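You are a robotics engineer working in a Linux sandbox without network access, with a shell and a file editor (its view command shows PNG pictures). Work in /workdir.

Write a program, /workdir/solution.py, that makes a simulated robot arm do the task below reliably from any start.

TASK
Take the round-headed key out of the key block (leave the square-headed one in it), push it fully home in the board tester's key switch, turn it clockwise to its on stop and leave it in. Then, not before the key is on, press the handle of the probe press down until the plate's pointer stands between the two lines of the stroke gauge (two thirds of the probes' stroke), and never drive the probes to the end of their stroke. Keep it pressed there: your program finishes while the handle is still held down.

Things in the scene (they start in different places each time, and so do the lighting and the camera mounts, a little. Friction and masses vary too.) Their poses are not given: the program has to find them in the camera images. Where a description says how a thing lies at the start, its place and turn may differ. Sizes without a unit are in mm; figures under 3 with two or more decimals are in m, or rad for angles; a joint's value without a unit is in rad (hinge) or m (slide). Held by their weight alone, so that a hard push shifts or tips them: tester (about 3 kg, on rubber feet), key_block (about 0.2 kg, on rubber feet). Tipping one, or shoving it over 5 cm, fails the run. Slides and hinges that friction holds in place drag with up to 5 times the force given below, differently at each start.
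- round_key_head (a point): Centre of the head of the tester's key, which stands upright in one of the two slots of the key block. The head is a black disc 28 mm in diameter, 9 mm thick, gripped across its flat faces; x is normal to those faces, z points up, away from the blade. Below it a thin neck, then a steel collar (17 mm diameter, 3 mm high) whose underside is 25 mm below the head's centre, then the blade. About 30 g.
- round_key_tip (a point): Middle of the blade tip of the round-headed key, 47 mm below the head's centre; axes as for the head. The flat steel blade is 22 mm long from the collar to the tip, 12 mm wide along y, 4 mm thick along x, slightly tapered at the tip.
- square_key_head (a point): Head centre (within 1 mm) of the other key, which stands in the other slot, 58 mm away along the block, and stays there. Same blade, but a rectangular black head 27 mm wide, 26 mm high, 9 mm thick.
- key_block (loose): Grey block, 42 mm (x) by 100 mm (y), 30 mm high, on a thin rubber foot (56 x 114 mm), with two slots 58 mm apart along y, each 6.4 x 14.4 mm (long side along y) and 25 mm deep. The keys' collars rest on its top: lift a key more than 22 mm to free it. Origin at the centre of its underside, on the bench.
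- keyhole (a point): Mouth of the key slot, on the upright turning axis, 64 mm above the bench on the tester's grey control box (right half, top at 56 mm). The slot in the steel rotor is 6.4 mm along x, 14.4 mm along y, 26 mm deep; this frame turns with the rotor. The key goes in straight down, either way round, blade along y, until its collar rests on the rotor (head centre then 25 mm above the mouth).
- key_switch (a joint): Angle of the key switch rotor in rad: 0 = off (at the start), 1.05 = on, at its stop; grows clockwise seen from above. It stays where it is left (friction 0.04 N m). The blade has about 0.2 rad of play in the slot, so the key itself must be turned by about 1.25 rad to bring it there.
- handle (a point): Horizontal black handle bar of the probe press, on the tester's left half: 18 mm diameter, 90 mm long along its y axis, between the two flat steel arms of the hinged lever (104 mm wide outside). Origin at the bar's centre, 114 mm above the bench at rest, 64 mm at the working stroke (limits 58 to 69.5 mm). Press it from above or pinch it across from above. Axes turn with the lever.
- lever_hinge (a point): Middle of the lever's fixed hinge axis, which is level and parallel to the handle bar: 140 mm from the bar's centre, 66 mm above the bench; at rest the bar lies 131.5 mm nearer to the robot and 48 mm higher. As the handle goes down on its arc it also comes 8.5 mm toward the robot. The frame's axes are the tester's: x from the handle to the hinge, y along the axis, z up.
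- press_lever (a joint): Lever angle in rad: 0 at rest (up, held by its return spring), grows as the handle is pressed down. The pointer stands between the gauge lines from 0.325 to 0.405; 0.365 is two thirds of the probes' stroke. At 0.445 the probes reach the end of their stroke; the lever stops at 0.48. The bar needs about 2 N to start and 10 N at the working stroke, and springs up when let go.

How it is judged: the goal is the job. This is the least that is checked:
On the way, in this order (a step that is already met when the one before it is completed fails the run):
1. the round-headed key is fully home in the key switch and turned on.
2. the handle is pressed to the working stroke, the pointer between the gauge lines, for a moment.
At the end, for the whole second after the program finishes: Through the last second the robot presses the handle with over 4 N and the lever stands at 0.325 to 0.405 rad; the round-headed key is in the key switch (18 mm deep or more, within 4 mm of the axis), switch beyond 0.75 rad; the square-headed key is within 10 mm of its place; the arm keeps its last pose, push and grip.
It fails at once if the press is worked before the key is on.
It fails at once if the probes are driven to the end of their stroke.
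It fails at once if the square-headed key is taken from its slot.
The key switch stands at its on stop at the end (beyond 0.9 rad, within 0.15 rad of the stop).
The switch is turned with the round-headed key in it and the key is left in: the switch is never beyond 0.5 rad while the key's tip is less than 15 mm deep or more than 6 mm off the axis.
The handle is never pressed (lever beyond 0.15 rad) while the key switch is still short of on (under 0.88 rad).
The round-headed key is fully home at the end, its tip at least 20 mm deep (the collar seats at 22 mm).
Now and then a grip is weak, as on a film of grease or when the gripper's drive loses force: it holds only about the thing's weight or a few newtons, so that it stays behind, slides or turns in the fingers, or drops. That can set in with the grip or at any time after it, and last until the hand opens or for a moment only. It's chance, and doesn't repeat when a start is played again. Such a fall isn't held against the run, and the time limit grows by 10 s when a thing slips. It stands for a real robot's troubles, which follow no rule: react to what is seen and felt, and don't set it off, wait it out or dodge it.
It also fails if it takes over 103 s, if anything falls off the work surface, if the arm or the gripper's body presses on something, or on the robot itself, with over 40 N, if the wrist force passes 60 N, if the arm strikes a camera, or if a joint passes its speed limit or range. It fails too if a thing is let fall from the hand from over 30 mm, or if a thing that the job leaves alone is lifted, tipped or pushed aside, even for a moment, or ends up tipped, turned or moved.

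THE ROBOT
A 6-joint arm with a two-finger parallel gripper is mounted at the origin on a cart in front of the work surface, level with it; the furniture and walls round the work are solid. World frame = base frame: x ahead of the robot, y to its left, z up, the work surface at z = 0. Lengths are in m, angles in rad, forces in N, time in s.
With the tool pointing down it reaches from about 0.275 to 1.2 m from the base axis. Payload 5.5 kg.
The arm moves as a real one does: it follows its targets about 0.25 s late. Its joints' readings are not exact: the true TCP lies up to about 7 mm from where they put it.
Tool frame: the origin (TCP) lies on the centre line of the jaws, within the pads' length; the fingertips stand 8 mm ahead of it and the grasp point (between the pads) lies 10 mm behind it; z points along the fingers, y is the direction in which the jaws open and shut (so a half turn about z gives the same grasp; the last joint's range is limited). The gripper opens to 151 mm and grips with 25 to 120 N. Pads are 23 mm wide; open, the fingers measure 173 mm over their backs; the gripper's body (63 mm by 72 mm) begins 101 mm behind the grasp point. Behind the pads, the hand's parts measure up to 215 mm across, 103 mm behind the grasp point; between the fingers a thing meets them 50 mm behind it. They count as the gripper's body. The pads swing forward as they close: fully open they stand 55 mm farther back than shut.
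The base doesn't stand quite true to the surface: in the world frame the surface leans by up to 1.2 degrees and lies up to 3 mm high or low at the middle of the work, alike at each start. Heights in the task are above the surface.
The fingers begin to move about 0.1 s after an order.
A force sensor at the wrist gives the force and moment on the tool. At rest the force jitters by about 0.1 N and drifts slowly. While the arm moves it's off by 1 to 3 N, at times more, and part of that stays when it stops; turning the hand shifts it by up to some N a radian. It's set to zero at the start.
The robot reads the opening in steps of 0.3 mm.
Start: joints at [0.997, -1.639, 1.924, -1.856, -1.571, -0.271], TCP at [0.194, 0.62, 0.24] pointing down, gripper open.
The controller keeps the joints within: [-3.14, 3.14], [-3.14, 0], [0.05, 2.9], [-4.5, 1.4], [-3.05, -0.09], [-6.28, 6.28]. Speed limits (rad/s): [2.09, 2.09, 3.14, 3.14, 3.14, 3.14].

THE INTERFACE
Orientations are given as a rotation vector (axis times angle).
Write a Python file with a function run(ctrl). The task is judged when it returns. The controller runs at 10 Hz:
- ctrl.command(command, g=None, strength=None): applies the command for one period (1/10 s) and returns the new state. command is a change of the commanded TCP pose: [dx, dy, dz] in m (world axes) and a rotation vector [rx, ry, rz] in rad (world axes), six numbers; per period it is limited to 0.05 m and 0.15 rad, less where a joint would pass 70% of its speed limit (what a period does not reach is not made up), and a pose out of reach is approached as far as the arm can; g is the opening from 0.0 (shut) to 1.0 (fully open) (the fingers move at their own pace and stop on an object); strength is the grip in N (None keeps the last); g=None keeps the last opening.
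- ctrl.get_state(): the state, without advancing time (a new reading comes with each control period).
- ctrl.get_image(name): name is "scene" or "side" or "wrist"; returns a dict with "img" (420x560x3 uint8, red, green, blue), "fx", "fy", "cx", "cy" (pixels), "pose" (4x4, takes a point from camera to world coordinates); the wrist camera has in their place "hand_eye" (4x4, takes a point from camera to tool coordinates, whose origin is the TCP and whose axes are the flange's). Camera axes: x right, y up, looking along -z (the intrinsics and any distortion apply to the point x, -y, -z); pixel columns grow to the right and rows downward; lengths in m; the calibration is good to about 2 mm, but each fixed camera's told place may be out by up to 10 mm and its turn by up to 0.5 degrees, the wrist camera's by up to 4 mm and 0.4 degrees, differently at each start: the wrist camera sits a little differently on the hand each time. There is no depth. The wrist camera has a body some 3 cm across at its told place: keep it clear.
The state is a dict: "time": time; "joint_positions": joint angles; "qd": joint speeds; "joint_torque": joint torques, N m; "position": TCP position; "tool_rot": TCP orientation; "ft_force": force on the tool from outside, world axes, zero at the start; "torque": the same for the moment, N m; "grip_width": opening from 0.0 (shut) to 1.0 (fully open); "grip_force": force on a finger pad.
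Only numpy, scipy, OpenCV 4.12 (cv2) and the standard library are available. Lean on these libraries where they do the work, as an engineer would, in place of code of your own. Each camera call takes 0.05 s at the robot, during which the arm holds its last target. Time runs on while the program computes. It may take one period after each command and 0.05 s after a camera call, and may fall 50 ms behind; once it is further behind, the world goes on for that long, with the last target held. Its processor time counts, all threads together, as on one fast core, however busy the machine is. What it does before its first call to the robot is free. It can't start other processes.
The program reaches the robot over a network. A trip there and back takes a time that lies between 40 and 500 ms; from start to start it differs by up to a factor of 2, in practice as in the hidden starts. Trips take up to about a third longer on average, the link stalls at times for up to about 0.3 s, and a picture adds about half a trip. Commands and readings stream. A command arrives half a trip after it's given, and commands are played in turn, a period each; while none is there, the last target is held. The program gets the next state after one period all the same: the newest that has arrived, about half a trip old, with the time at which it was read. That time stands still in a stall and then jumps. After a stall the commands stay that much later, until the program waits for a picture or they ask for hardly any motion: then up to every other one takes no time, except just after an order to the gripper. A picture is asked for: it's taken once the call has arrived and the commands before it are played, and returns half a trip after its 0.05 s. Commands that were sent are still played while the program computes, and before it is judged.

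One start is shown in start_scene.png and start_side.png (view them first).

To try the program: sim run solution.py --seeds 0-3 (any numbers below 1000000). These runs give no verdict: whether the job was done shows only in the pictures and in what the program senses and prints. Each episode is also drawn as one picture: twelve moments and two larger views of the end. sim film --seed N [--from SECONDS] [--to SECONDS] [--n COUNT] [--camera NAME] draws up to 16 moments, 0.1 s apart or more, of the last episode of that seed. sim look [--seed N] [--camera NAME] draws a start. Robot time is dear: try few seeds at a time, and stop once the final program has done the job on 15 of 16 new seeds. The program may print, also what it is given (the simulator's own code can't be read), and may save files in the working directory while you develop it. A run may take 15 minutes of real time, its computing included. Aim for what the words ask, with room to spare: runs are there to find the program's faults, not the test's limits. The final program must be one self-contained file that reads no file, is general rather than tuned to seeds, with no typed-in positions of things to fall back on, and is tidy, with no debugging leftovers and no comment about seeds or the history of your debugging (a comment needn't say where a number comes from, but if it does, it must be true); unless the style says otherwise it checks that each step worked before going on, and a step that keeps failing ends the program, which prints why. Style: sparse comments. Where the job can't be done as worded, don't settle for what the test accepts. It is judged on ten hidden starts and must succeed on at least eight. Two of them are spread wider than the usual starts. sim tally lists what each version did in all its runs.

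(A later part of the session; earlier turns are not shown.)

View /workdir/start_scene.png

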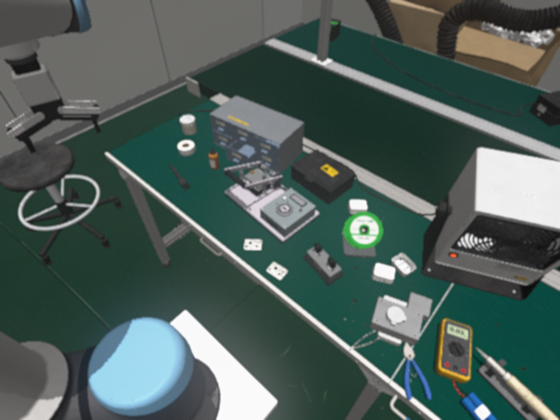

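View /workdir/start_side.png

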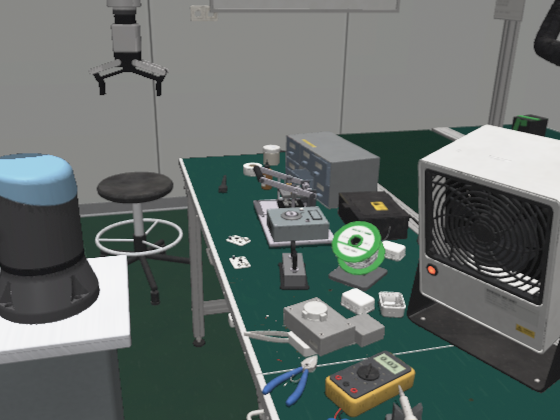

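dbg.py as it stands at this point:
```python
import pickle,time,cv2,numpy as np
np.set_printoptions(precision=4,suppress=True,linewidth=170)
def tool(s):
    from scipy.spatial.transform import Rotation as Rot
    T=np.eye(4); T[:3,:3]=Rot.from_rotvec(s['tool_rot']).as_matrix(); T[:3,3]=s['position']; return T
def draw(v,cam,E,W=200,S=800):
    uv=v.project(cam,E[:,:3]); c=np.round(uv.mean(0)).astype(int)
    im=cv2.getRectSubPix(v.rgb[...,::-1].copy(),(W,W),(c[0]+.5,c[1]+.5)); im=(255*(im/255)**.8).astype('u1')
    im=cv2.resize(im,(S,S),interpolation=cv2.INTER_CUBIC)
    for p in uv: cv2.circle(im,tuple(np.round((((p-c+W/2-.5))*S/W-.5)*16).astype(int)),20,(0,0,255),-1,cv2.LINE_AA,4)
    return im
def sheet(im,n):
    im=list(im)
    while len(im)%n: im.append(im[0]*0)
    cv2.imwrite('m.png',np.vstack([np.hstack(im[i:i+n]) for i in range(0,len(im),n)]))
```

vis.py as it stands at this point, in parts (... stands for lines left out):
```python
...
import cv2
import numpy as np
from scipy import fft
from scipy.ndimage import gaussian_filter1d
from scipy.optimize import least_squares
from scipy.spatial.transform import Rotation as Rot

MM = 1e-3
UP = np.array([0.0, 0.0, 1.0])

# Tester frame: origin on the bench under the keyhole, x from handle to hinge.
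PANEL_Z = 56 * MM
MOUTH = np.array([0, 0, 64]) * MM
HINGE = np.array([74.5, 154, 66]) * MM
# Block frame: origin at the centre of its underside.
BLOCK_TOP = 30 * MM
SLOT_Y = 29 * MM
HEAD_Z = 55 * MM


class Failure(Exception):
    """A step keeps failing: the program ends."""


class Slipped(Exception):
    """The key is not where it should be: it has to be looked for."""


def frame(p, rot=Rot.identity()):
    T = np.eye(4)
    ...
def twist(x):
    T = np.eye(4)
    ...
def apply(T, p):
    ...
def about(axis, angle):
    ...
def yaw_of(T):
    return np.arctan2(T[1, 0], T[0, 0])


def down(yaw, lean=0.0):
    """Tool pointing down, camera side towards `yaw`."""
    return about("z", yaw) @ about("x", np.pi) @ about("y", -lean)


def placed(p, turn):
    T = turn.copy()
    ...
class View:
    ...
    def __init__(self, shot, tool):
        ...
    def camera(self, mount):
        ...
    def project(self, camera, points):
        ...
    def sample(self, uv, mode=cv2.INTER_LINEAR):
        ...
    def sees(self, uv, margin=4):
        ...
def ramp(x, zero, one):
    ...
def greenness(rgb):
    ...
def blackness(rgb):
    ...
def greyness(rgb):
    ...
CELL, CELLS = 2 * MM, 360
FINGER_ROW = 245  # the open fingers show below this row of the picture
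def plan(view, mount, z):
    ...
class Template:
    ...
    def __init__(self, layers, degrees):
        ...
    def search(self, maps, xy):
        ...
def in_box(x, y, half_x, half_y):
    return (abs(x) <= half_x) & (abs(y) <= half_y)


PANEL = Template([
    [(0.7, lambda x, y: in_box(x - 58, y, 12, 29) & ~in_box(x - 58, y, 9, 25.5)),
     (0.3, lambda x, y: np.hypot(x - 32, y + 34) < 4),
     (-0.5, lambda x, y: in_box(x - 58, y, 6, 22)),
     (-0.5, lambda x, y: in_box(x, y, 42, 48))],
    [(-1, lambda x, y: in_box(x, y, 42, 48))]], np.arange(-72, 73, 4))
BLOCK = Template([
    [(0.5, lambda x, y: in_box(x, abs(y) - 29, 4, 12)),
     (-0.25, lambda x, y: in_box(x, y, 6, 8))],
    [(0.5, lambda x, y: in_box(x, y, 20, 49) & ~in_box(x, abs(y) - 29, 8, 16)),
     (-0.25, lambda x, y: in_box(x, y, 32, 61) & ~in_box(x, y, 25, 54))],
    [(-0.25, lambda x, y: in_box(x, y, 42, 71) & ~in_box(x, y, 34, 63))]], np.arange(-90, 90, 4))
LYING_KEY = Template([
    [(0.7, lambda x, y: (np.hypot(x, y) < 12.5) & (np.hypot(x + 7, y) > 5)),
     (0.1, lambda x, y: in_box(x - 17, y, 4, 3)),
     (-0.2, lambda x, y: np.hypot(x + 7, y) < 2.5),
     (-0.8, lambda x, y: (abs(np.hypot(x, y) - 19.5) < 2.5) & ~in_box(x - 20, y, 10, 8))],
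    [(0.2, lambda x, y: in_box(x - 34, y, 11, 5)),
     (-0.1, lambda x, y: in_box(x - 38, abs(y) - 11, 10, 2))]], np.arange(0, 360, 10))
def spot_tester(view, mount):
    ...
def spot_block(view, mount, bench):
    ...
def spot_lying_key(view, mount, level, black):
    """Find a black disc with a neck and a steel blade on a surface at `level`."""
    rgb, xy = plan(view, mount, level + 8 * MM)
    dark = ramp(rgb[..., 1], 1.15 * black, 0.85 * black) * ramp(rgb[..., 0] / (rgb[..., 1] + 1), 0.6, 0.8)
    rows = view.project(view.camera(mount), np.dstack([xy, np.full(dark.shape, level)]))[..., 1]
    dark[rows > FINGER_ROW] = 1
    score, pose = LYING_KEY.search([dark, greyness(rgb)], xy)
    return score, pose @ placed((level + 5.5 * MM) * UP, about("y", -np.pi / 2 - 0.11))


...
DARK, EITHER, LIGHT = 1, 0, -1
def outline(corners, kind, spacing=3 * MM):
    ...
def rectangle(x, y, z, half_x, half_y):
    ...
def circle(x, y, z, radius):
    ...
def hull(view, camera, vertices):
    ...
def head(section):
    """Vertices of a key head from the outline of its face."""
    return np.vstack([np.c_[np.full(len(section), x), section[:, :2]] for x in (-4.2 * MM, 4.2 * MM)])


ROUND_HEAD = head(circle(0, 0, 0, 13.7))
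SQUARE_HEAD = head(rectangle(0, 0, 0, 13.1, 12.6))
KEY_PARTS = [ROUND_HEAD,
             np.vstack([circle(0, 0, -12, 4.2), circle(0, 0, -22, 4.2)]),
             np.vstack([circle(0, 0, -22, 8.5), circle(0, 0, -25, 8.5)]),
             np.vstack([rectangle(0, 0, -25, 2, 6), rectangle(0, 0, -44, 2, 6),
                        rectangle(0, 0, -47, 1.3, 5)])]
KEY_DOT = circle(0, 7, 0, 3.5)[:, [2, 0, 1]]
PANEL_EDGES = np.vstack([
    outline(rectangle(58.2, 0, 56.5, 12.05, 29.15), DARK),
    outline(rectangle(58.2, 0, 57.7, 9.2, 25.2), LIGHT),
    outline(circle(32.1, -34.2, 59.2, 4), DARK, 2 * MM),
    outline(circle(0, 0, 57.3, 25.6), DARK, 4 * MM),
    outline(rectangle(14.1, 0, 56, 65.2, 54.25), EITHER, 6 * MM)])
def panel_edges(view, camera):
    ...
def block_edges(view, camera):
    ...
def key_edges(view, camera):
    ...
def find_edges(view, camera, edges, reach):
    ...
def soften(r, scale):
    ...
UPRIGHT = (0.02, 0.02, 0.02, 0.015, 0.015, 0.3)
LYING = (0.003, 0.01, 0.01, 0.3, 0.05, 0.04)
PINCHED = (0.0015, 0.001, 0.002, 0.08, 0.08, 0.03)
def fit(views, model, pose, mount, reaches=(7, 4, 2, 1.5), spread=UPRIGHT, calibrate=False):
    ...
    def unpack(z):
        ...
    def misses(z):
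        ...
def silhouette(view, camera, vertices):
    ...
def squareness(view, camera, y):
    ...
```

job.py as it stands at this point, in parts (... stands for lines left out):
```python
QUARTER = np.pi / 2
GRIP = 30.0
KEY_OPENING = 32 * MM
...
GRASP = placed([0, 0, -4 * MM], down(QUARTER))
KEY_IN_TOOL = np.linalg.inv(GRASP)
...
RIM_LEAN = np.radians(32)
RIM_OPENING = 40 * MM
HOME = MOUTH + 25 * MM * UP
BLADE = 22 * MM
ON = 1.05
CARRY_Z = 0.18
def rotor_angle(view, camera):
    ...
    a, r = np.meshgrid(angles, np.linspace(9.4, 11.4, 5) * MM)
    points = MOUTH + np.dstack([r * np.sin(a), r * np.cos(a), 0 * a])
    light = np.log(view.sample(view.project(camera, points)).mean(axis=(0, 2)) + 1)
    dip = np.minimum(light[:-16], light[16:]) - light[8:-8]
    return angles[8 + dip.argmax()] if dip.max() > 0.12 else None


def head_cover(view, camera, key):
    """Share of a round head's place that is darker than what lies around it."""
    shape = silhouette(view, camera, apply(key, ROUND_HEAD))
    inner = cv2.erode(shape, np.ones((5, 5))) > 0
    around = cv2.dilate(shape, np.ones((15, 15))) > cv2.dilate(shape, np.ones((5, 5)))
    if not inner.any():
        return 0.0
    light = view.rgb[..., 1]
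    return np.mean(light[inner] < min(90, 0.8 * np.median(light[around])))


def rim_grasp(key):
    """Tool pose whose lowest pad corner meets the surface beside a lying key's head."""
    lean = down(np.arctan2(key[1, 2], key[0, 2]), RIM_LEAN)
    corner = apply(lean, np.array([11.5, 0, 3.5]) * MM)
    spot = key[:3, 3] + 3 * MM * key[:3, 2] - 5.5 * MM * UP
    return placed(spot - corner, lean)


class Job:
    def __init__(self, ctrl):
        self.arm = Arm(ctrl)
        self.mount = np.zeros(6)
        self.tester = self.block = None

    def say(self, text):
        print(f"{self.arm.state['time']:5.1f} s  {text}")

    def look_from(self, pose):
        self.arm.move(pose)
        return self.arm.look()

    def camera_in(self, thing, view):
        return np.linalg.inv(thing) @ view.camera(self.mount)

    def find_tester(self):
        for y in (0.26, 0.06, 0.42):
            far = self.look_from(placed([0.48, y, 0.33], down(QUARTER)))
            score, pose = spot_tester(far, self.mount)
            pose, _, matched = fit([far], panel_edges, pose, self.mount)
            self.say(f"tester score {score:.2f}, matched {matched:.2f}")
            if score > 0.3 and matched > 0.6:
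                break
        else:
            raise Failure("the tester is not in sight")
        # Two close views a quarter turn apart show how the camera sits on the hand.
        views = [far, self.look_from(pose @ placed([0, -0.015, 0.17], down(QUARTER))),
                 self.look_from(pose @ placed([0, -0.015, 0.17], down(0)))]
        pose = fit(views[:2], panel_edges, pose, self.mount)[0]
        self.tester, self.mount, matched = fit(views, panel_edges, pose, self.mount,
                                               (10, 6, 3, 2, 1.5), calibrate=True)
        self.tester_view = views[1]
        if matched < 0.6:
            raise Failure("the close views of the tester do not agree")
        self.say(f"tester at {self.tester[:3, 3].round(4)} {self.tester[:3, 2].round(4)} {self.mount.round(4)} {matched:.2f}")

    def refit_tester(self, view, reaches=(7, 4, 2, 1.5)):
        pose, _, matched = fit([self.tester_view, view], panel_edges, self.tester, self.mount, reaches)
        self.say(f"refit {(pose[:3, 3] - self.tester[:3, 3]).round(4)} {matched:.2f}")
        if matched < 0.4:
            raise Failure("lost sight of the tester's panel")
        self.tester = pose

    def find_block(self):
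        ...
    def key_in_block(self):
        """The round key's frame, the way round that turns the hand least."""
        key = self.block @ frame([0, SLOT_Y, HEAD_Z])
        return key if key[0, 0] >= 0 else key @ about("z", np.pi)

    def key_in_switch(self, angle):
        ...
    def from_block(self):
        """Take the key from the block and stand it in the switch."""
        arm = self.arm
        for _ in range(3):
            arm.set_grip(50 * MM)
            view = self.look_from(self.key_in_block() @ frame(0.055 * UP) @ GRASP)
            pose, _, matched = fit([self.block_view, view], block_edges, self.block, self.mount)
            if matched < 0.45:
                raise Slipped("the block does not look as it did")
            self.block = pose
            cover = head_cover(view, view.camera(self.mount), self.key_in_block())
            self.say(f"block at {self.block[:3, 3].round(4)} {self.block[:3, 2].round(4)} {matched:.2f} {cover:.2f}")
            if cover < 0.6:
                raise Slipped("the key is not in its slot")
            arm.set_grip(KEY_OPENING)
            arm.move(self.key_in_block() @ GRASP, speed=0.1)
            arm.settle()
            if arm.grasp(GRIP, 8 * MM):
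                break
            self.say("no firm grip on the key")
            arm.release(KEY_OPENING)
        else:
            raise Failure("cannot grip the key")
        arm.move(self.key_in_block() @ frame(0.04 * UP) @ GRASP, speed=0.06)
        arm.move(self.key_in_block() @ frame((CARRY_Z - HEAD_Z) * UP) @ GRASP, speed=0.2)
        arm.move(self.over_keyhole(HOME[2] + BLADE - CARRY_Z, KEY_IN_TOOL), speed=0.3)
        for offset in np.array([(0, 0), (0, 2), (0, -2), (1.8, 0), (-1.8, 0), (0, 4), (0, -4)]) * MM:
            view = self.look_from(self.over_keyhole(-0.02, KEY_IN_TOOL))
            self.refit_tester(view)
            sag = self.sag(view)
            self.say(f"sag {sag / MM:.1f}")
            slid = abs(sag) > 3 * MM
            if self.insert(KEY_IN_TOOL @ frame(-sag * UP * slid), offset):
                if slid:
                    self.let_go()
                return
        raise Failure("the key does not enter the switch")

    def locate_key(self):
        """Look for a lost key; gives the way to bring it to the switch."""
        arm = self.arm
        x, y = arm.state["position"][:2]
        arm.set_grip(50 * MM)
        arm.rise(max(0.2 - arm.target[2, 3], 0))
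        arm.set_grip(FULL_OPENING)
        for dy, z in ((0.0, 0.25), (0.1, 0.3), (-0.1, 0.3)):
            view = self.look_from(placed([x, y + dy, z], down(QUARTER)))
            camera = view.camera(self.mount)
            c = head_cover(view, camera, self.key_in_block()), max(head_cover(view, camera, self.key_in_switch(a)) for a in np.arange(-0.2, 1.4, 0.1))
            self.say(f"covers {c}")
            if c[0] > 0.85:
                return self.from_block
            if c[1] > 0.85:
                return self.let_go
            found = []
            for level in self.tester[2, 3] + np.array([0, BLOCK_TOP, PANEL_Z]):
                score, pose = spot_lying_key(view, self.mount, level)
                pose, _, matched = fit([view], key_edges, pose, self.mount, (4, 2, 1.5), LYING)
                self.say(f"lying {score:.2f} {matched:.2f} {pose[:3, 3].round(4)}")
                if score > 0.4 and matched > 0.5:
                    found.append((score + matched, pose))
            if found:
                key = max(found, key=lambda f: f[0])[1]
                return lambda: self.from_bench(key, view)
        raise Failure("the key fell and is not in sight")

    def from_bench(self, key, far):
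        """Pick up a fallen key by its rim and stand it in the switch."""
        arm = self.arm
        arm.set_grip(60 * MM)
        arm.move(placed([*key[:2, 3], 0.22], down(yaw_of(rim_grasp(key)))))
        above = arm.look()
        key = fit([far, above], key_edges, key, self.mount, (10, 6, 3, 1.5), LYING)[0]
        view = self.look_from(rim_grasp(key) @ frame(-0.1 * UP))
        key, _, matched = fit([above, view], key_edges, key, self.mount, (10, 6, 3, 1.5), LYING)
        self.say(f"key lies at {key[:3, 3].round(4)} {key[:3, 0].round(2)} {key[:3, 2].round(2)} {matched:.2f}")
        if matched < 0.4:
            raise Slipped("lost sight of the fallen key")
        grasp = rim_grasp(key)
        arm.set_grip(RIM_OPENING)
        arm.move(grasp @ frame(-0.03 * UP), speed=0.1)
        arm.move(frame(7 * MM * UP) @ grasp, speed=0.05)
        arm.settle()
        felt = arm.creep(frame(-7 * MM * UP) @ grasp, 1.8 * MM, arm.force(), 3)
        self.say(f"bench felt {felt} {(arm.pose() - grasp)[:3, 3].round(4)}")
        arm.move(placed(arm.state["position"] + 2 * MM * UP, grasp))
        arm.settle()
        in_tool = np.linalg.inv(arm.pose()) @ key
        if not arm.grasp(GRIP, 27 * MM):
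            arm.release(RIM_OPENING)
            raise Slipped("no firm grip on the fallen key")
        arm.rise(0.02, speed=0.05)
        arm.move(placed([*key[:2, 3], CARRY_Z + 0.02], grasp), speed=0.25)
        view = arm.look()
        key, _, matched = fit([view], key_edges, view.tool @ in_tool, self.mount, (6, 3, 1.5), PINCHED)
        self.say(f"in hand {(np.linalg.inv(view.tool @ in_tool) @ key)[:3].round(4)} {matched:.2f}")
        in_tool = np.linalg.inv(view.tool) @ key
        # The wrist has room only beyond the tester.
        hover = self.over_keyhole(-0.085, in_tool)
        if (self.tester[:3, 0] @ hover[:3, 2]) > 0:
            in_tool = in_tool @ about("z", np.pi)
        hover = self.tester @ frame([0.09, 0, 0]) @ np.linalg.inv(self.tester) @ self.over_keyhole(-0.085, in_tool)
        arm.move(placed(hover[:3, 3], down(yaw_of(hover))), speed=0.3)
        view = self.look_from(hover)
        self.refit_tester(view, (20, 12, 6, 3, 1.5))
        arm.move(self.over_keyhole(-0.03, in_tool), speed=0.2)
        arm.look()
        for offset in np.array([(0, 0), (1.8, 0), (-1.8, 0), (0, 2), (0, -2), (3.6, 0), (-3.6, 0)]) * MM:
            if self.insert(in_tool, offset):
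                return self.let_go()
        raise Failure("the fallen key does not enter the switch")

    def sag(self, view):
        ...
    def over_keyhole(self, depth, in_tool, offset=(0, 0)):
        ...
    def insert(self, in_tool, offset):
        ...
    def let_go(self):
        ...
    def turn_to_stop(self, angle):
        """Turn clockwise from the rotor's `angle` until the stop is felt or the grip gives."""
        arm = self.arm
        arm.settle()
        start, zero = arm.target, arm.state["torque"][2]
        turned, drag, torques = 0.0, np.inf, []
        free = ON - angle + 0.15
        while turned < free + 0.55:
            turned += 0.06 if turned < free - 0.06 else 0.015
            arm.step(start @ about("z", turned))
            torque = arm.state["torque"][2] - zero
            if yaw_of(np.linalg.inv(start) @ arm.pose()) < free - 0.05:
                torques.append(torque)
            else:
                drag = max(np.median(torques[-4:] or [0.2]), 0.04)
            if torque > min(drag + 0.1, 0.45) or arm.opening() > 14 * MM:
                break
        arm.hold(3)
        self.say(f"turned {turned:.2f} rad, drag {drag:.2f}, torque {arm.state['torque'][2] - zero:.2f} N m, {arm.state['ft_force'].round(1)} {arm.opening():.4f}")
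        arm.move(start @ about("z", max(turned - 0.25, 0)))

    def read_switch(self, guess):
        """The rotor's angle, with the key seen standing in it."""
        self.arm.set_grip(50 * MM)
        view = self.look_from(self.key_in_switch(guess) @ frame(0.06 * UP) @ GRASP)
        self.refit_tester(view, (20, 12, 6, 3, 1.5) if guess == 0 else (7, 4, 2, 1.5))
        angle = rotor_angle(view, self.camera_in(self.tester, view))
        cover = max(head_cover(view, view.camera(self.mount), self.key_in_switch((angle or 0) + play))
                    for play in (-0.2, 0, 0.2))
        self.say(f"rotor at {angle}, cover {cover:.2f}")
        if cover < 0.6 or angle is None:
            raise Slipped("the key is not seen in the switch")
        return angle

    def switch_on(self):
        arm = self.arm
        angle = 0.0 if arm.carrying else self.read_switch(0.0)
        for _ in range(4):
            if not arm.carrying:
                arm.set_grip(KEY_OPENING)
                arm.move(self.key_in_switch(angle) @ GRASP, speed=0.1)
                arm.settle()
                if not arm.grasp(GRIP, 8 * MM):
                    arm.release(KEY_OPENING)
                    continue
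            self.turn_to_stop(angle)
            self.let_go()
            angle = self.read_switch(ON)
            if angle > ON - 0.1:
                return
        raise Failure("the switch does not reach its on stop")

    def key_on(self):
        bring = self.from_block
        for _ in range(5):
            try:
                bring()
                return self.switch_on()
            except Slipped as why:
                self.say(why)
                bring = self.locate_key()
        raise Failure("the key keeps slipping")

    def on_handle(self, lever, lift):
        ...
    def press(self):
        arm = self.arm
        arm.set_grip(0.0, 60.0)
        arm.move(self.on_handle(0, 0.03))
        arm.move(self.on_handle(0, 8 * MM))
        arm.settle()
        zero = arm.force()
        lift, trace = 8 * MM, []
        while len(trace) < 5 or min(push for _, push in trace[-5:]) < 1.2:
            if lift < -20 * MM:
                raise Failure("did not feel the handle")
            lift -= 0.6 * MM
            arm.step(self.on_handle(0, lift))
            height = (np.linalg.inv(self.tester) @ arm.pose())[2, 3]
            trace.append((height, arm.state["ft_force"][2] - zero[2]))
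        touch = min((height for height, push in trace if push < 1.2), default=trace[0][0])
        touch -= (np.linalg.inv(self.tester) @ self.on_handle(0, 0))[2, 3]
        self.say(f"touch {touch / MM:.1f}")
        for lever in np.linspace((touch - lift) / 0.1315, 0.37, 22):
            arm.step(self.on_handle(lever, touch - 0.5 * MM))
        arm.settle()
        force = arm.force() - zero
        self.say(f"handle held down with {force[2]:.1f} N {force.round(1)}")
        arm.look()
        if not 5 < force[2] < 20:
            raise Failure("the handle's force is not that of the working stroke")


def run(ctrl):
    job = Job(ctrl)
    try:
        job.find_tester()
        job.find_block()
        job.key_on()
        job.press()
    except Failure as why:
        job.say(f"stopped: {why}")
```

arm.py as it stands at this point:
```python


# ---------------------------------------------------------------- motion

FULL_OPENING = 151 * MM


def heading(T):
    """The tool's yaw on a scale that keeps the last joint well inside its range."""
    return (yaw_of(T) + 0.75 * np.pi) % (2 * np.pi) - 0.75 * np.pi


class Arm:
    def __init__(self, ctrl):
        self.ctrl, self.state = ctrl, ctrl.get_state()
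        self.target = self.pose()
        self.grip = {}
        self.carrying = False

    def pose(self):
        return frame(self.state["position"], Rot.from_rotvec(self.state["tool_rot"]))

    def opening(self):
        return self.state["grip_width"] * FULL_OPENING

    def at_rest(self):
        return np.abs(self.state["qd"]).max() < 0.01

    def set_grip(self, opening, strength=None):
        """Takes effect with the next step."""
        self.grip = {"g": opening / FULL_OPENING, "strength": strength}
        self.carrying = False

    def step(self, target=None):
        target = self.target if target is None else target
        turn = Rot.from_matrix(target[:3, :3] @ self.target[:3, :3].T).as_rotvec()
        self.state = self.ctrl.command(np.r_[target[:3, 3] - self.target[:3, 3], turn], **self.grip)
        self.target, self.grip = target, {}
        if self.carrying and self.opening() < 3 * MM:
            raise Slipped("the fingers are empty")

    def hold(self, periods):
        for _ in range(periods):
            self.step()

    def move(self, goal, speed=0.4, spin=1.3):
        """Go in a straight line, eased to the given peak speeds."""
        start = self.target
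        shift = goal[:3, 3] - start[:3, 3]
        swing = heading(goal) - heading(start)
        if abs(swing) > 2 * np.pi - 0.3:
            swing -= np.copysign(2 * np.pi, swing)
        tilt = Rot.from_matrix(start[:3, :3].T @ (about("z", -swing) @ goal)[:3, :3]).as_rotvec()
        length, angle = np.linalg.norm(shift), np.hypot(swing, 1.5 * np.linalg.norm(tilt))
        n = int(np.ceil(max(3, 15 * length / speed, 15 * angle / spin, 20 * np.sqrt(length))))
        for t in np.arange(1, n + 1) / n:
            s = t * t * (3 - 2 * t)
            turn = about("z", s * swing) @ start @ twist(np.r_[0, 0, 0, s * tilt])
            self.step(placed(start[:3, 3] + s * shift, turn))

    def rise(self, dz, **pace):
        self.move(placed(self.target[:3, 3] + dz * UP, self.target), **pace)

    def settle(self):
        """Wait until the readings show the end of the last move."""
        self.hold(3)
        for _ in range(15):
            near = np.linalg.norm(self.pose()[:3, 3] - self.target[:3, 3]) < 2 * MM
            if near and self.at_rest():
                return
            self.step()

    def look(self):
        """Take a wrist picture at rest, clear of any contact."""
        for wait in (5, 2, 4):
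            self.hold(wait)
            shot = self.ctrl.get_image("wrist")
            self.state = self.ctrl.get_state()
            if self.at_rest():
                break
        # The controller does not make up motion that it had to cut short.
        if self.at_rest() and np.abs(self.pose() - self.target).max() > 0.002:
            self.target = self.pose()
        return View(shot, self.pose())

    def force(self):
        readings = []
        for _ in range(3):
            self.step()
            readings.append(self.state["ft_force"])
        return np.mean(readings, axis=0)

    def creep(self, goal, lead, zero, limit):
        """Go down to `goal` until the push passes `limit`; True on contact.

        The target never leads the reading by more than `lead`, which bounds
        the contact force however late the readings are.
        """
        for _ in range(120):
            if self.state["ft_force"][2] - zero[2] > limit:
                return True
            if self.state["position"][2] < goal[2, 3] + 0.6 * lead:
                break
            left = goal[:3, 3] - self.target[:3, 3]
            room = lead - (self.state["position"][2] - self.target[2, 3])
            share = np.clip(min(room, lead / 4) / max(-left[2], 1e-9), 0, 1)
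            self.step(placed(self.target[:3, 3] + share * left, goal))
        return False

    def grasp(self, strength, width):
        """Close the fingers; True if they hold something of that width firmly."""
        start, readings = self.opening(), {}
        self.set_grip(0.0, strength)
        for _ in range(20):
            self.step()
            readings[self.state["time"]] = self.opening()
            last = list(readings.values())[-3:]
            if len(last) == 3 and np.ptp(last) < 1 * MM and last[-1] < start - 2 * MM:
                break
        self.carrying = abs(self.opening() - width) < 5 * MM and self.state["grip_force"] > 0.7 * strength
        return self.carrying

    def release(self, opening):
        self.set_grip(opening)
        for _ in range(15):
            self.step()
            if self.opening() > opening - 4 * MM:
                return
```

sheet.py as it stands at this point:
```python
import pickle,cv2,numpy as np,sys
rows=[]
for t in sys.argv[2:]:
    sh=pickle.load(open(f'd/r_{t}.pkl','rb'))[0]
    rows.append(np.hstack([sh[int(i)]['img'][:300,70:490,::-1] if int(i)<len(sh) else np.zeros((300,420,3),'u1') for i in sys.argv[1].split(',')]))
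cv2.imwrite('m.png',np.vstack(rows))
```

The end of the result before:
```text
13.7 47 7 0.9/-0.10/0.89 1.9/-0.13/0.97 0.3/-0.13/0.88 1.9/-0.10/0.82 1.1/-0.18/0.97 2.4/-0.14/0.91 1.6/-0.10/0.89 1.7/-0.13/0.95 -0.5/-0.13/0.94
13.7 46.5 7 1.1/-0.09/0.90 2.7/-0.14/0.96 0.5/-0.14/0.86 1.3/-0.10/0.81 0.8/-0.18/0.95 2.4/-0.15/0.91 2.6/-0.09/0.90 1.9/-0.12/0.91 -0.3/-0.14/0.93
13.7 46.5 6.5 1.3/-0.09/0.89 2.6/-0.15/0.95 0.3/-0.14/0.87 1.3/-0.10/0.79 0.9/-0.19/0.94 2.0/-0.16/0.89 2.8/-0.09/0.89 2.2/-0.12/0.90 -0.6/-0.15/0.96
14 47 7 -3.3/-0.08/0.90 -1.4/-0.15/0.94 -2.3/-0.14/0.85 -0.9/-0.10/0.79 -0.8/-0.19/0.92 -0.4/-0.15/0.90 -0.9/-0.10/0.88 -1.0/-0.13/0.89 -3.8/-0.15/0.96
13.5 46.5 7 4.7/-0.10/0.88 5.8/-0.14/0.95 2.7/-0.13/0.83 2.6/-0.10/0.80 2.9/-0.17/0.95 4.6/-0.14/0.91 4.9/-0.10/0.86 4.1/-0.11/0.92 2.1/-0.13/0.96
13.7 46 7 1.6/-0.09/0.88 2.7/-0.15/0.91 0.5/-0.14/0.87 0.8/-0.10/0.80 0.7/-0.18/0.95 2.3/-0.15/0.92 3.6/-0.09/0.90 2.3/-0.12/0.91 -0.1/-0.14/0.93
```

```bash
cd /workdir; python3 - <<'E'
s=open('vis.py').read()
s=s.replace("KEY_PARTS = [ROUND_HEAD,","KEY_PARTS = [head(circle(0, 0, 0, 13.4)),")
s=s.replace('''    return np.arctan2(T[1, 0], T[0, 0])
''','''    return np.arctan2(T[1, 0], T[0, 0])


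def wrap(angle, middle=0.0):
    return (angle - middle + np.pi) % (2 * np.pi) - np.pi + middle
''')
s=s.replace('''    """Tool pointing down, camera side towards `yaw`."""''','''    """Tool pointing down, its camera side towards `yaw` and leaning that way."""''')
s=s.replace('''HEAD_Z = 55 * MM
''','''HEAD_Z = 55 * MM
# Key frame: origin at the head's centre, x normal to its faces, z away from the blade.
BLADE = 22 * MM
HOME = MOUTH + 25 * MM * UP
ON = 1.05
''').replace("UP = np.array([0.0, 0.0, 1.0])\n","UP = np.array([0.0, 0.0, 1.0])\nQUARTER = np.pi / 2\n")
s+='''

def head_cover(view, camera, key):
    """Share of a round head's place that is darker than what lies around it."""
    shape = silhouette(view, camera, apply(key, ROUND_HEAD))
    inner = cv2.erode(shape, np.ones((5, 5))) > 0
    around = cv2.dilate(shape, np.ones((15, 15))) > cv2.dilate(shape, np.ones((5, 5)))
    if not inner.any() or not around.any():
        return 0.0
    light = view.rgb.mean(axis=2)
    dark = light[inner] < min(90, 0.8 * np.median(light[around]))
    return np.mean(dark * (1 - greenness(view.rgb[inner])))


def rotor_angle(view, camera):
    """Where the rotor's dark index mark points, clockwise from off; None if unseen."""
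    angles = np.arange(-0.4, 1.5, 0.02)
    a, r = np.meshgrid(angles, np.linspace(9.4, 11.4, 5) * MM)
    points = MOUTH + np.dstack([r * np.sin(a), r * np.cos(a), 0 * a])
    light = np.log(view.sample(view.project(camera, points)).mean(axis=(0, 2)) + 1)
    dip = np.minimum(light[:-16], light[16:]) - light[8:-8]
    return angles[8 + dip.argmax()] if dip.max() > 0.12 else None


def key_sag(view, camera):
    """How far a held key has slid down from the camera's key frame, by its head's rim."""
    slant = np.arctan2(camera[1, 3], camera[2, 3])
    rim = 14 * MM * np.array([0, np.cos(slant), -np.sin(slant)])
    drops = np.arange(-12, 25, 0.5) * MM
    points = rim - drops[:, None, None] * UP + np.outer([-1.5, 0, 1.5], [MM, 0, 0])
    light = np.log(view.sample(view.project(camera, points)).mean(axis=(1, 2)) + 1)
    return drops[gaussian_filter1d(light, 2, order=1).argmax()]
'''
s=s.replace("    rim = 14 * MM","    rim = 13.3 * MM")
open('vis.py','w').write(s)

s=open('arm.py').read()
a=s.index('def heading'); b=s.index('class Arm')
s=s[:a]+s[b:]
s=s.replace('''        self.grip = {}
        self.carrying = False
''','''        self.yaw = yaw_of(self.target)
        self.grip = {}
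        self.carrying = False
''',1)
s=s.replace('''        self.target, self.grip = target, {}
''','''        self.target, self.yaw, self.grip = target, wrap(yaw_of(target), self.yaw), {}
''')
s=s.replace('''        swing = heading(goal) - heading(start)
        if abs(swing) > 2 * np.pi - 0.3:
            swing -= np.copysign(2 * np.pi, swing)
''','''        swing = wrap(yaw_of(goal) - self.yaw)
        if abs(swing) > 0.3:  # go the way round that keeps the last joint in range
            swing = wrap(yaw_of(goal), QUARTER) - self.yaw
''')
open('arm.py','w').write(s)
E
cat > job.py <<'E'


# ---------------------------------------------------------------- the job

GRIP = 30.0
GRASP = placed([0, 0, -4 * MM], down(QUARTER))
KEY_IN_TOOL = np.linalg.inv(GRASP)
FLAT_OPENING, RIM_OPENING, VIEW_OPENING = 24 * MM, 38 * MM, 50 * MM
CARRY_Z = 0.18
RIM_LEAN = np.radians(30)
STOP_TORQUE = 0.28
# Points on the hand at RIM_OPENING, from rows of (z, half x, inner y, outer y) in mm.
HAND = np.array([(i * x, j * y, z)
                 for z, x, inner, outer in ((3, 11, 19, 29), (-15, 12, 19, 32), (-35, 14, 19, 40),
                                            (-55, 18, 0, 54), (-80, 20, 0, 58), (-110, 36, 0, 62))
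                 for i in (-1, 0, 1) for j in (-1, 1) for y in np.linspace(inner, outer, 5)]) * MM
# Solids as (x, y, half x, half y, top) in mm.
TESTER_SOLIDS = np.array([(15, 0, 70, 57, 56), (15, 140, 75, 85, 20), (10, 154, 80, 60, 125)]) * MM
BLOCK_SOLIDS = np.array([(0, 0, 22, 51, 30), (0, -29, 7, 16, 72)]) * MM


def rim_grasp(key, lean):
    """Tool pose that pinches a lying key's head across its rim, pads at the surface."""
    turn = down(np.arctan2(key[1, 2], key[0, 2]), lean)
    lowest = apply(turn, np.array([8.5 if lean else 0, 0, 4.5]) * MM)
    return placed(key[:3, 3] - 7 * MM * UP - lowest, turn)


class Job:
    def __init__(self, ctrl):
        self.arm = Arm(ctrl)
        self.mount = np.zeros(6)
        self.tester = self.tester_view = None
        self.block = self.block_view = self.bench_view = None

    def say(self, text):
        print(f"{self.arm.state['time']:5.1f} s  {text}")

    def look_from(self, pose):
        self.arm.move(pose)
        return self.arm.look()

    def camera_in(self, thing, view):
        return np.linalg.inv(thing) @ view.camera(self.mount)

    def key_in_block(self):
        """The round key's frame, the way round that turns the hand least."""
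        key = self.block @ frame([0, SLOT_Y, HEAD_Z])
        return key if key[0, 0] >= 0 else key @ about("z", np.pi)

    def key_in_switch(self, angle):
        return self.tester @ placed(HOME, about("z", -angle))

    def over_keyhole(self, depth, in_tool, offset=(0, 0)):
        """Tool pose that puts the held key's tip `depth` below the mouth."""
        return self.tester @ frame(HOME + [*offset, BLADE - depth]) @ np.linalg.inv(in_tool)

    # Finding things

    def find_tester(self):
        for x, y in ((0.48, 0.26), (0.48, 0.10), (0.45, 0.40), (0.48, -0.06)):
            far = self.look_from(placed([x, y, 0.33], down(QUARTER)))
            score, pose = spot_tester(far, self.mount)
            pose, _, matched = fit([far], panel_edges, pose, self.mount, (5, 3, 2, 1.5))
            if score > 0.35 and matched > 0.6:
                break
        else:
            raise Failure("the tester is not in sight")
        # Two close views a quarter turn apart show how the camera sits on the hand.
        views = [far] + [self.look_from(pose @ placed([0, -0.015, 0.17], down(yaw)))
                         for yaw in (QUARTER, 0)]
        pose = fit(views[:2], panel_edges, pose, self.mount)[0]
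        self.tester, self.mount, matched = fit(views, panel_edges, pose, self.mount,
                                               (12, 6, 3, 2, 1.5), calibrate=True)
        self.tester_view = views[1]
        if matched < 0.6:
            raise Failure("the close views of the tester do not agree")
        self.say(f"tester at {self.tester[:2, 3].round(3)}, {matched:.0%} of its edges matched")

    def refit_tester(self, view, reaches=(7, 4, 2, 1.5)):
        pose, _, matched = fit([self.tester_view, view], panel_edges, self.tester, self.mount, reaches)
        if matched < 0.35:
            raise Failure("lost sight of the tester's panel")
        self.tester = pose

    def find_block(self):
        for x, y in ((0.50, -0.07), (0.46, -0.22), (0.57, 0.08), (0.43, 0.05), (0.48, 0.35)):
            self.arm.set_grip(FULL_OPENING)
            far = self.look_from(placed([x, y, 0.35], down(0)))
            score, pose = spot_block(far, self.mount, self.tester[2, 3])
            pose, _, matched = fit([far], block_edges, pose, self.mount, (5, 3, 2, 1.5))
            if score > 0.5 and matched > 0.5 and self.tell_keys_apart(far, pose):
                self.bench_view = far
                return
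        raise Failure("no key block with a round and a square head is in sight")

    def tell_keys_apart(self, far, pose):
        """Look at the heads from a slant, and turn the block's frame to match."""
        self.arm.set_grip(VIEW_OPENING)
        for lean, yaw in ((0.3, 0.0), (0.42, 0.25)):
            view = self.look_from(pose @ placed([0, 0, 0.17], down(yaw, lean)))
            block, _, matched = max((fit([far, view], block_edges, pose @ about("z", a), self.mount)
                                     for a in (0, np.pi)), key=lambda f: f[2])
            camera = self.camera_in(block, view)
            contrast = squareness(view, camera, -SLOT_Y) - squareness(view, camera, SLOT_Y)
            if matched > 0.4 and contrast > 0.2:
                self.block, self.block_view = block, view
                self.say(f"key block at {block[:2, 3].round(3)}, heads differ by {contrast:.0%}")
                return True
        return False

    # Bringing the key to the switch

    def grip_key(self, key):
        arm = self.arm
        arm.set_grip(FLAT_OPENING)
        arm.move(key @ GRASP, speed=0.1)
        arm.settle()
        for _ in range(3):
            if arm.grasp(GRIP, 8 * MM):
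                return
            self.say("no firm grip on the key")
            arm.release(FLAT_OPENING)
        raise Slipped("cannot grip the key")

    def from_block(self):
        arm = self.arm
        arm.set_grip(VIEW_OPENING)
        view = self.look_from(self.key_in_block() @ frame(0.06 * UP) @ GRASP)
        pose, _, matched = fit([self.block_view, view], block_edges, self.block, self.mount)
        if matched < 0.45:
            raise Slipped("the key block does not look as it did")
        self.block = pose
        key = self.key_in_block()
        if head_cover(view, view.camera(self.mount), key) < 0.5:
            raise Slipped("the key is not in its slot")
        self.grip_key(key)
        arm.move(key @ frame(0.04 * UP) @ GRASP, speed=0.06)
        arm.move(key @ frame((CARRY_Z - HEAD_Z) * UP) @ GRASP, speed=0.2)
        arm.move(self.over_keyhole(HOME[2] + BLADE - CARRY_Z, KEY_IN_TOOL), speed=0.3)
        for offset in np.array([(0, 0), (0, 2), (0, -2), (1.8, 0), (-1.8, 0), (0, 4), (0, -4)]) * MM:
            view = self.look_from(self.over_keyhole(-0.025, KEY_IN_TOOL))
            self.refit_tester(view)
            sag = key_sag(view, self.camera_in(view.tool @ KEY_IN_TOOL, view))
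            slid = abs(sag) > 3 * MM
            if slid:
                self.say(f"the key has slid {sag / MM:.0f} mm in the fingers")
            if self.insert(KEY_IN_TOOL @ frame(-sag * slid * UP), offset):
                return self.let_go() if slid else None
        raise Failure("the key does not enter the switch")

    def insert(self, in_tool, offset):
        """Push the key in until its collar seats; False if its tip is stopped short."""
        arm = self.arm
        clear = self.over_keyhole(-4.5 * MM, in_tool, offset)
        arm.move(clear, speed=0.05)
        arm.settle()
        zero = arm.force()
        for depth, lead, limit in ((4.5, 1.8, 4), (19, 3, 8), (28, 1.5, 4)):
            if arm.creep(self.over_keyhole(depth * MM, in_tool, offset), lead * MM, zero, limit):
                break
        depth = HOME[2] + BLADE - (np.linalg.inv(self.tester) @ arm.pose() @ in_tool)[2, 3]
        push = arm.state["ft_force"][2] - zero[2]
        self.say(f"key pushed in by {depth / MM:.1f} mm, ending with {push:.1f} N")
        home = depth > BLADE - 5 * MM
        arm.move(self.over_keyhole(depth, in_tool, offset) if home else clear, speed=0.05)
        return home

    def let_go(self):
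        self.arm.release(VIEW_OPENING)
        self.arm.move(self.arm.target @ frame(-0.06 * UP))

    # Recovering a lost key

    def surface_at(self, point):
        """Height of the flat top, or else the bench, under a point."""
        for thing, (x, y, half_x, half_y, top) in ((self.tester, TESTER_SOLIDS[0]),
                                                   (self.block, BLOCK_SOLIDS[0])):
            p = apply(np.linalg.inv(thing), point)
            if in_box(p[0] - x, p[1] - y, half_x - 3 * MM, half_y - 3 * MM):
                return top
        return 0.0

    def bench_z(self, xy):
        origin, normal = self.block[:3, 3], self.block[:3, 2]
        return origin[2] - normal[:2] @ (xy - origin[:2])

    def locate_key(self):
        """Look for a lost key; gives the step that brings it to the switch."""
        arm = self.arm
        lost = arm.state["position"][:2]
        arm.set_grip(VIEW_OPENING)
        arm.rise(max(CARRY_Z - arm.target[2, 3], 0))
        arm.set_grip(FULL_OPENING)
        for xy in (lost, lost + [0, 0.13], lost - [0, 0.13], self.block[:2, 3], self.tester[:2, 3]):
            view = self.look_from(placed([*xy, 0.26], down(QUARTER)))
            for level in (0.0, PANEL_Z, BLOCK_TOP):
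                for black in (70, 120):
                    score, key = spot_lying_key(view, self.mount, self.bench_z(xy) + level, black)
                    if score > 0.5 and self.surface_at(key[:3, 3]) == level:
                        key, _, matched = fit([view], key_edges, key, self.mount, (5, 3, 1.5), LYING)
                        if matched > 0.6:
                            return lambda: self.from_bench(key, view)
            camera = view.camera(self.mount)
            in_sight = [view.project(camera, k[:3, 3])[1] < FINGER_ROW
                        for k in (self.key_in_block(), self.key_in_switch(0))]
            if in_sight[0] and head_cover(view, camera, self.key_in_block()) > 0.6:
                return self.from_block
            if in_sight[1] and max(head_cover(view, camera, self.key_in_switch(angle))
                                   for angle in np.arange(-0.2, 1.4, 0.1)) > 0.6:
                return lambda: None
        raise Failure("the key fell and is not in sight")

    def has_room(self, grasp):
        """Whether the hand can come in along its axis, past the tester and the block."""
        points = np.vstack([apply(grasp, HAND - back * UP) for back in np.arange(0, 0.1, 0.01)])
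        for thing, solids in ((self.tester, TESTER_SOLIDS), (self.block, BLOCK_SOLIDS)):
            p = apply(np.linalg.inv(thing), points)
            for x, y, half_x, half_y, top in solids:
                floor = points[:, 2].min() - thing[2, 3] > top - 10 * MM
                if not floor and np.any(in_box(p[:, 0] - x, p[:, 1] - y, half_x, half_y) & (p[:, 2] < top)):
                    return False
        return np.hypot(*apply(grasp, -0.36 * UP)[:2]) > 0.275

    def free_place(self, key):
        """Where to lay the key on bare mat, its head to the robot, with room for a leaning hand."""
        rgb, xy = plan(self.bench_view, self.mount, self.block[2, 3])
        bare = cv2.medianBlur(np.uint8(greenness(rgb) > 0.5), 5)
        room = cv2.distanceTransform(bare, cv2.DIST_L2, 5) * CELL
        spots = xy[::5, ::5][room[::5, ::5] > 42 * MM]
        for spot in sorted(spots, key=lambda p: np.linalg.norm(p - key[:2, 3])):
            for yaw in np.radians([180, 150, 210, 125, 235]):
                place = placed([*spot, self.bench_z(spot) + 6 * MM], about("z", yaw + np.pi) @ LYING_TURN)
                ends = apply(place, np.outer([-0.04, 0.04], UP))[:, :2]
                cols, rows = np.round((ends - xy[0, 0]) / CELL).astype(int).T
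                if room[rows, cols].min() > 20 * MM and all(
                        self.has_room(rim_grasp(place, lean)) for lean in (0, RIM_LEAN)):
                    return place
        raise Failure("no free place to lay the fallen key")

    def touch_down(self, pose):
        """Feel for the surface along the tool's axis, and stand just clear of it."""
        arm = self.arm
        arm.move(pose @ frame(-0.03 * UP), speed=0.15)
        arm.move(pose @ frame(-8 * MM * UP), speed=0.06)
        arm.settle()
        if not arm.creep(pose @ frame(10 * MM * UP), 2 * MM, arm.force(), 3):
            raise Failure("did not feel the surface under the fallen key")
        arm.move(placed(arm.state["position"], pose) @ frame(-2.2 * MM * UP))

    def pinch(self, key, views, lean):
        """Lift a lying key by its rim; gives its pose in the tool."""
        arm = self.arm
        grasp = rim_grasp(key, lean)
        arm.set_grip(RIM_OPENING)
        arm.move(placed([*key[:2, 3], CARRY_Z], down(yaw_of(grasp))), spin=1.45)
        view = self.look_from(grasp @ frame(-0.1 * UP))
        key, _, matched = fit(views + [view], key_edges, key, self.mount, (14, 8, 4, 1.5), LYING)
        if matched < 0.45:
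            raise Slipped("lost sight of the fallen key")
        self.touch_down(rim_grasp(key, lean))
        for _ in range(2):
            if arm.grasp(GRIP, 27 * MM):
                in_tool = np.linalg.inv(arm.target) @ key
                arm.move(arm.target @ frame(-0.09 * UP), speed=0.12)
                arm.rise(max(CARRY_Z - arm.target[2, 3], 0))
                return in_tool
            arm.release(RIM_OPENING)
        arm.move(arm.target @ frame(-0.09 * UP), speed=0.12)
        raise Slipped("no firm grip on the fallen key")

    def from_bench(self, key, view):
        """Take a lying key with the hand leaning, so that it can be stood up in the switch."""
        arm, views = self.arm, [view]
        self.say(f"the key lies at {key[:3, 3].round(3)}")
        if not self.has_room(rim_grasp(key, RIM_LEAN)):
            if not self.has_room(rim_grasp(key, 0)):
                raise Failure("the fingers have no room around the fallen key")
            place = rim_grasp(self.free_place(key), 0)
            self.say(f"moving it to {place[:2, 3].round(3)}")
            in_tool = self.pinch(key, views, 0)
            arm.move(placed([*place[:2, 3], CARRY_Z], place), speed=0.3, spin=1.45)
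            self.touch_down(place)
            key, views = arm.target @ in_tool, []
            arm.release(RIM_OPENING)
            arm.rise(0.08)
        in_tool = self.pinch(key, views, RIM_LEAN)
        view = arm.look()
        key, _, matched = fit([view], key_edges, view.tool @ in_tool, self.mount, (6, 3, 1.5), PINCHED)
        if matched > 0.4:
            in_tool = np.linalg.inv(view.tool) @ key
        # Stand the key up with the wrist beyond the tester, where it is within reach.
        if self.tester[:3, 0] @ self.over_keyhole(0, in_tool)[:3, 2] > 0:
            in_tool = in_tool @ about("z", np.pi)
        beyond, upright = self.over_keyhole(-0.085, in_tool, (0.09, 0)), self.tester
        arm.move(placed(beyond[:3, 3], down(yaw_of(beyond))), speed=0.3, spin=1.45)
        self.refit_tester(self.look_from(beyond), (20, 12, 6, 3, 1.5))
        arm.move(self.over_keyhole(-0.025, in_tool), speed=0.2)
        for offset in np.array([(0, 0), (1.8, 0), (-1.8, 0), (0, 2), (0, -2), (3.6, 0), (-3.6, 0)]) * MM:
            if self.insert(in_tool, offset):
                self.tester = upright
                return self.let_go()
        raise Failure("the fallen key does not enter the switch")

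    # Turning

    def turn_to_stop(self, angle):
        """Turn clockwise from the rotor's `angle` until the stop is felt or the grip gives."""
        arm = self.arm
        arm.settle()
        start, zero = arm.target, arm.state["torque"][2]
        turned, free = 0.0, ON - angle + 0.15
        while (turned < free + 0.55 and arm.state["torque"][2] - zero < STOP_TORQUE
               and arm.opening() < 14 * MM):
            turned += 0.06 if turned < free - 0.06 else 0.015
            arm.step(start @ about("z", turned))
        self.say(f"key turned by {turned:.2f} rad, ending with {arm.state['torque'][2] - zero:.2f} N m")
        arm.move(start @ about("z", max(turned - 0.3, 0)))

    def read_switch(self, guess):
        """The rotor's angle, with the key seen standing in it."""
        self.arm.set_grip(VIEW_OPENING)
        for side in (guess, ON / 2):
            view = self.look_from(self.key_in_switch(side) @ frame(0.06 * UP) @ GRASP)
            self.refit_tester(view)
            angle = rotor_angle(view, self.camera_in(self.tester, view))
            if angle is not None and max(
                    head_cover(view, view.camera(self.mount), self.key_in_switch(angle + play))
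                    for play in (-0.2, 0, 0.2)) > 0.6:
                self.say(f"key in the switch, rotor at {angle:.2f} rad")
                return angle
        raise Slipped("the key is not seen in the switch")

    def switch_on(self):
        angle = 0.0 if self.arm.carrying else self.read_switch(0.0)
        for _ in range(4):
            if not self.arm.carrying:
                self.grip_key(self.key_in_switch(angle))
            self.turn_to_stop(angle)
            self.let_go()
            angle = self.read_switch(ON)
            if angle > ON - 0.08:
                return
        raise Failure("the switch does not reach its on stop")

    def key_on(self):
        bring = self.from_block
        for _ in range(5):
            try:
                bring()
                return self.switch_on()
            except Slipped as why:
                self.say(why)
                bring = self.locate_key()
        raise Failure("the key keeps slipping")

    # Pressing

    def on_handle(self, lever, lift):
        """Tool pose with the shut fingertips on top of the bar, which rolls under them."""
        slope = np.arcsin(48 / 140) - lever
        bar = HINGE + 140 * MM * np.array([-np.cos(slope), 0, np.sin(slope)])
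        return self.tester @ placed(bar + [(2 - 9 * lever) * MM, 0, 17 * MM + lift], down(0))

    def press(self):
        """Feel for the bar, then follow its arc down to the working stroke."""
        arm, lift = self.arm, 11 * MM
        arm.set_grip(0.0, 60.0)
        arm.move(self.on_handle(0, 0.03))
        arm.move(self.on_handle(0, lift))
        arm.settle()
        zero, touch, felt = arm.force(), None, set()
        while len(felt) < 5:
            if lift < -16 * MM:
                raise Failure("did not feel the handle")
            lift -= 0.6 * MM
            arm.step(self.on_handle(0, lift))
            if arm.state["ft_force"][2] - zero[2] < 1.2:
                touch, felt = arm.state["position"][2] - self.on_handle(0, 0)[2, 3], set()
            else:
                felt.add(arm.state["time"])
        if touch is None:
            raise Failure("met something above the handle")
        # The arm and fingers give by about 1 mm under the working load.
        for lever in np.linspace((touch - lift) / 0.1315, WORKING_STROKE, 24):
            arm.step(self.on_handle(lever, touch - 1.2 * MM))
        arm.settle()
        push = arm.force()[2] - zero[2]
        if not 5 < push < 20:
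            raise Failure(f"the handle pushes back with {push:.1f} N, not as at the working stroke")
        travel = self.on_handle(0, touch)[2, 3] - arm.state["position"][2]
        self.say(f"handle held {travel / MM:.1f} mm down with {push:.1f} N")


def run(ctrl):
    job = Job(ctrl)
    try:
        job.find_tester()
        job.find_block()
        job.key_on()
        job.press()
    except Failure as why:
        job.say(f"stopped: {why}")
E
python3 - <<'E'
s=open('/workdir/vis.py').read()
s=s.replace('ON = 1.05\n','ON = 1.05\nWORKING_STROKE = 0.365\n')
s=s.replace('''placed((level + 5.5 * MM) * UP, about("y", -np.pi / 2 - 0.11))''','''placed((level + 6 * MM) * UP, LYING_TURN)''')
s=s.replace('''LYING_KEY = Template''','''LYING_TURN = about("y", -QUARTER - 0.12)  # blade along x, propped up by the collar
LYING_KEY = Template''')
open('/workdir/vis.py','w').write(s)
E
cat vis.py arm.py job.py > solution.py
cat > t4.py <<'E'
exec(open('solution.py').read()); from dbg import *
class C:
    def get_state(s): return dict(position=np.zeros(3),tool_rot=np.array([3.14,0,0]),time=0)
for t in ('4b36','fe94','9c47','6026'):
    sh=pickle.load(open(f'd/r_{t}.pkl','rb'))[0]; V=[View(c,tool(c['s'])) for c in sh]; j=Job(C())
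    it=iter(V); j.look_from=lambda p:next(it); j.arm.rise=lambda *a:None
    j.find_tester(); j.find_block(); v=next(it); j.block=fit([j.block_view,v],block_edges,j.block,j.mount)[0]
    print('cover',head_cover(v,v.camera(j.mount),j.key_in_block()))
    j.arm.state['position']=V[6].tool[:3,3]
    def fb(key,view):
        t0=time.process_time(); print(key[:3,3],j.has_room(rim_grasp(key,RIM_LEAN)),j.has_room(rim_grasp(key,0))); p=j.free_place(key); print(p[:3,3],p[:3,2],time.process_time()-t0)
    j.from_bench=fb; j.locate_key()()
E
python3 t4.py
```

```text
  0.0 s  tester at [0.481 0.185], 98% of its edges matched
  0.0 s  key block at [ 0.496 -0.003], heads differ by 43%
cover 1.0
[0.5205 0.0727 0.0113] False False
[0.57   0.0703 0.0132] [-0.8598  0.4964 -0.1197] 0.04978876100000029
  0.0 s  tester at [0.447 0.219], 95% of its edges matched
  0.0 s  key block at [ 0.454 -0.096], heads differ by 75%
cover 1.0
[0.4836 0.1022 0.0073] False True
[0.53   0.1002 0.0091] [-0.5695  0.8133 -0.1197] 0.040418299999999796
  0.0 s  tester at [0.518 0.206], 96% of its edges matched
  0.0 s  key block at [ 0.518 -0.16 ], heads differ by 80%
cover 1.0
[ 0.4251 -0.0824  0.006 ] True True
[ 0.4301 -0.0797  0.0074] [-0.8598  0.4964 -0.1197] 0.030952073999999996
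  0.0 s  tester at [0.501 0.172], 93% of its edges matched
  0.0 s  key block at [0.425 0.034], heads differ by 83%
cover 1.0
[0.5013 0.0613 0.0144] True True
[0.51   0.0602 0.0155] [-0.9928  0.     -0.1197] 0.03078661500000024
```

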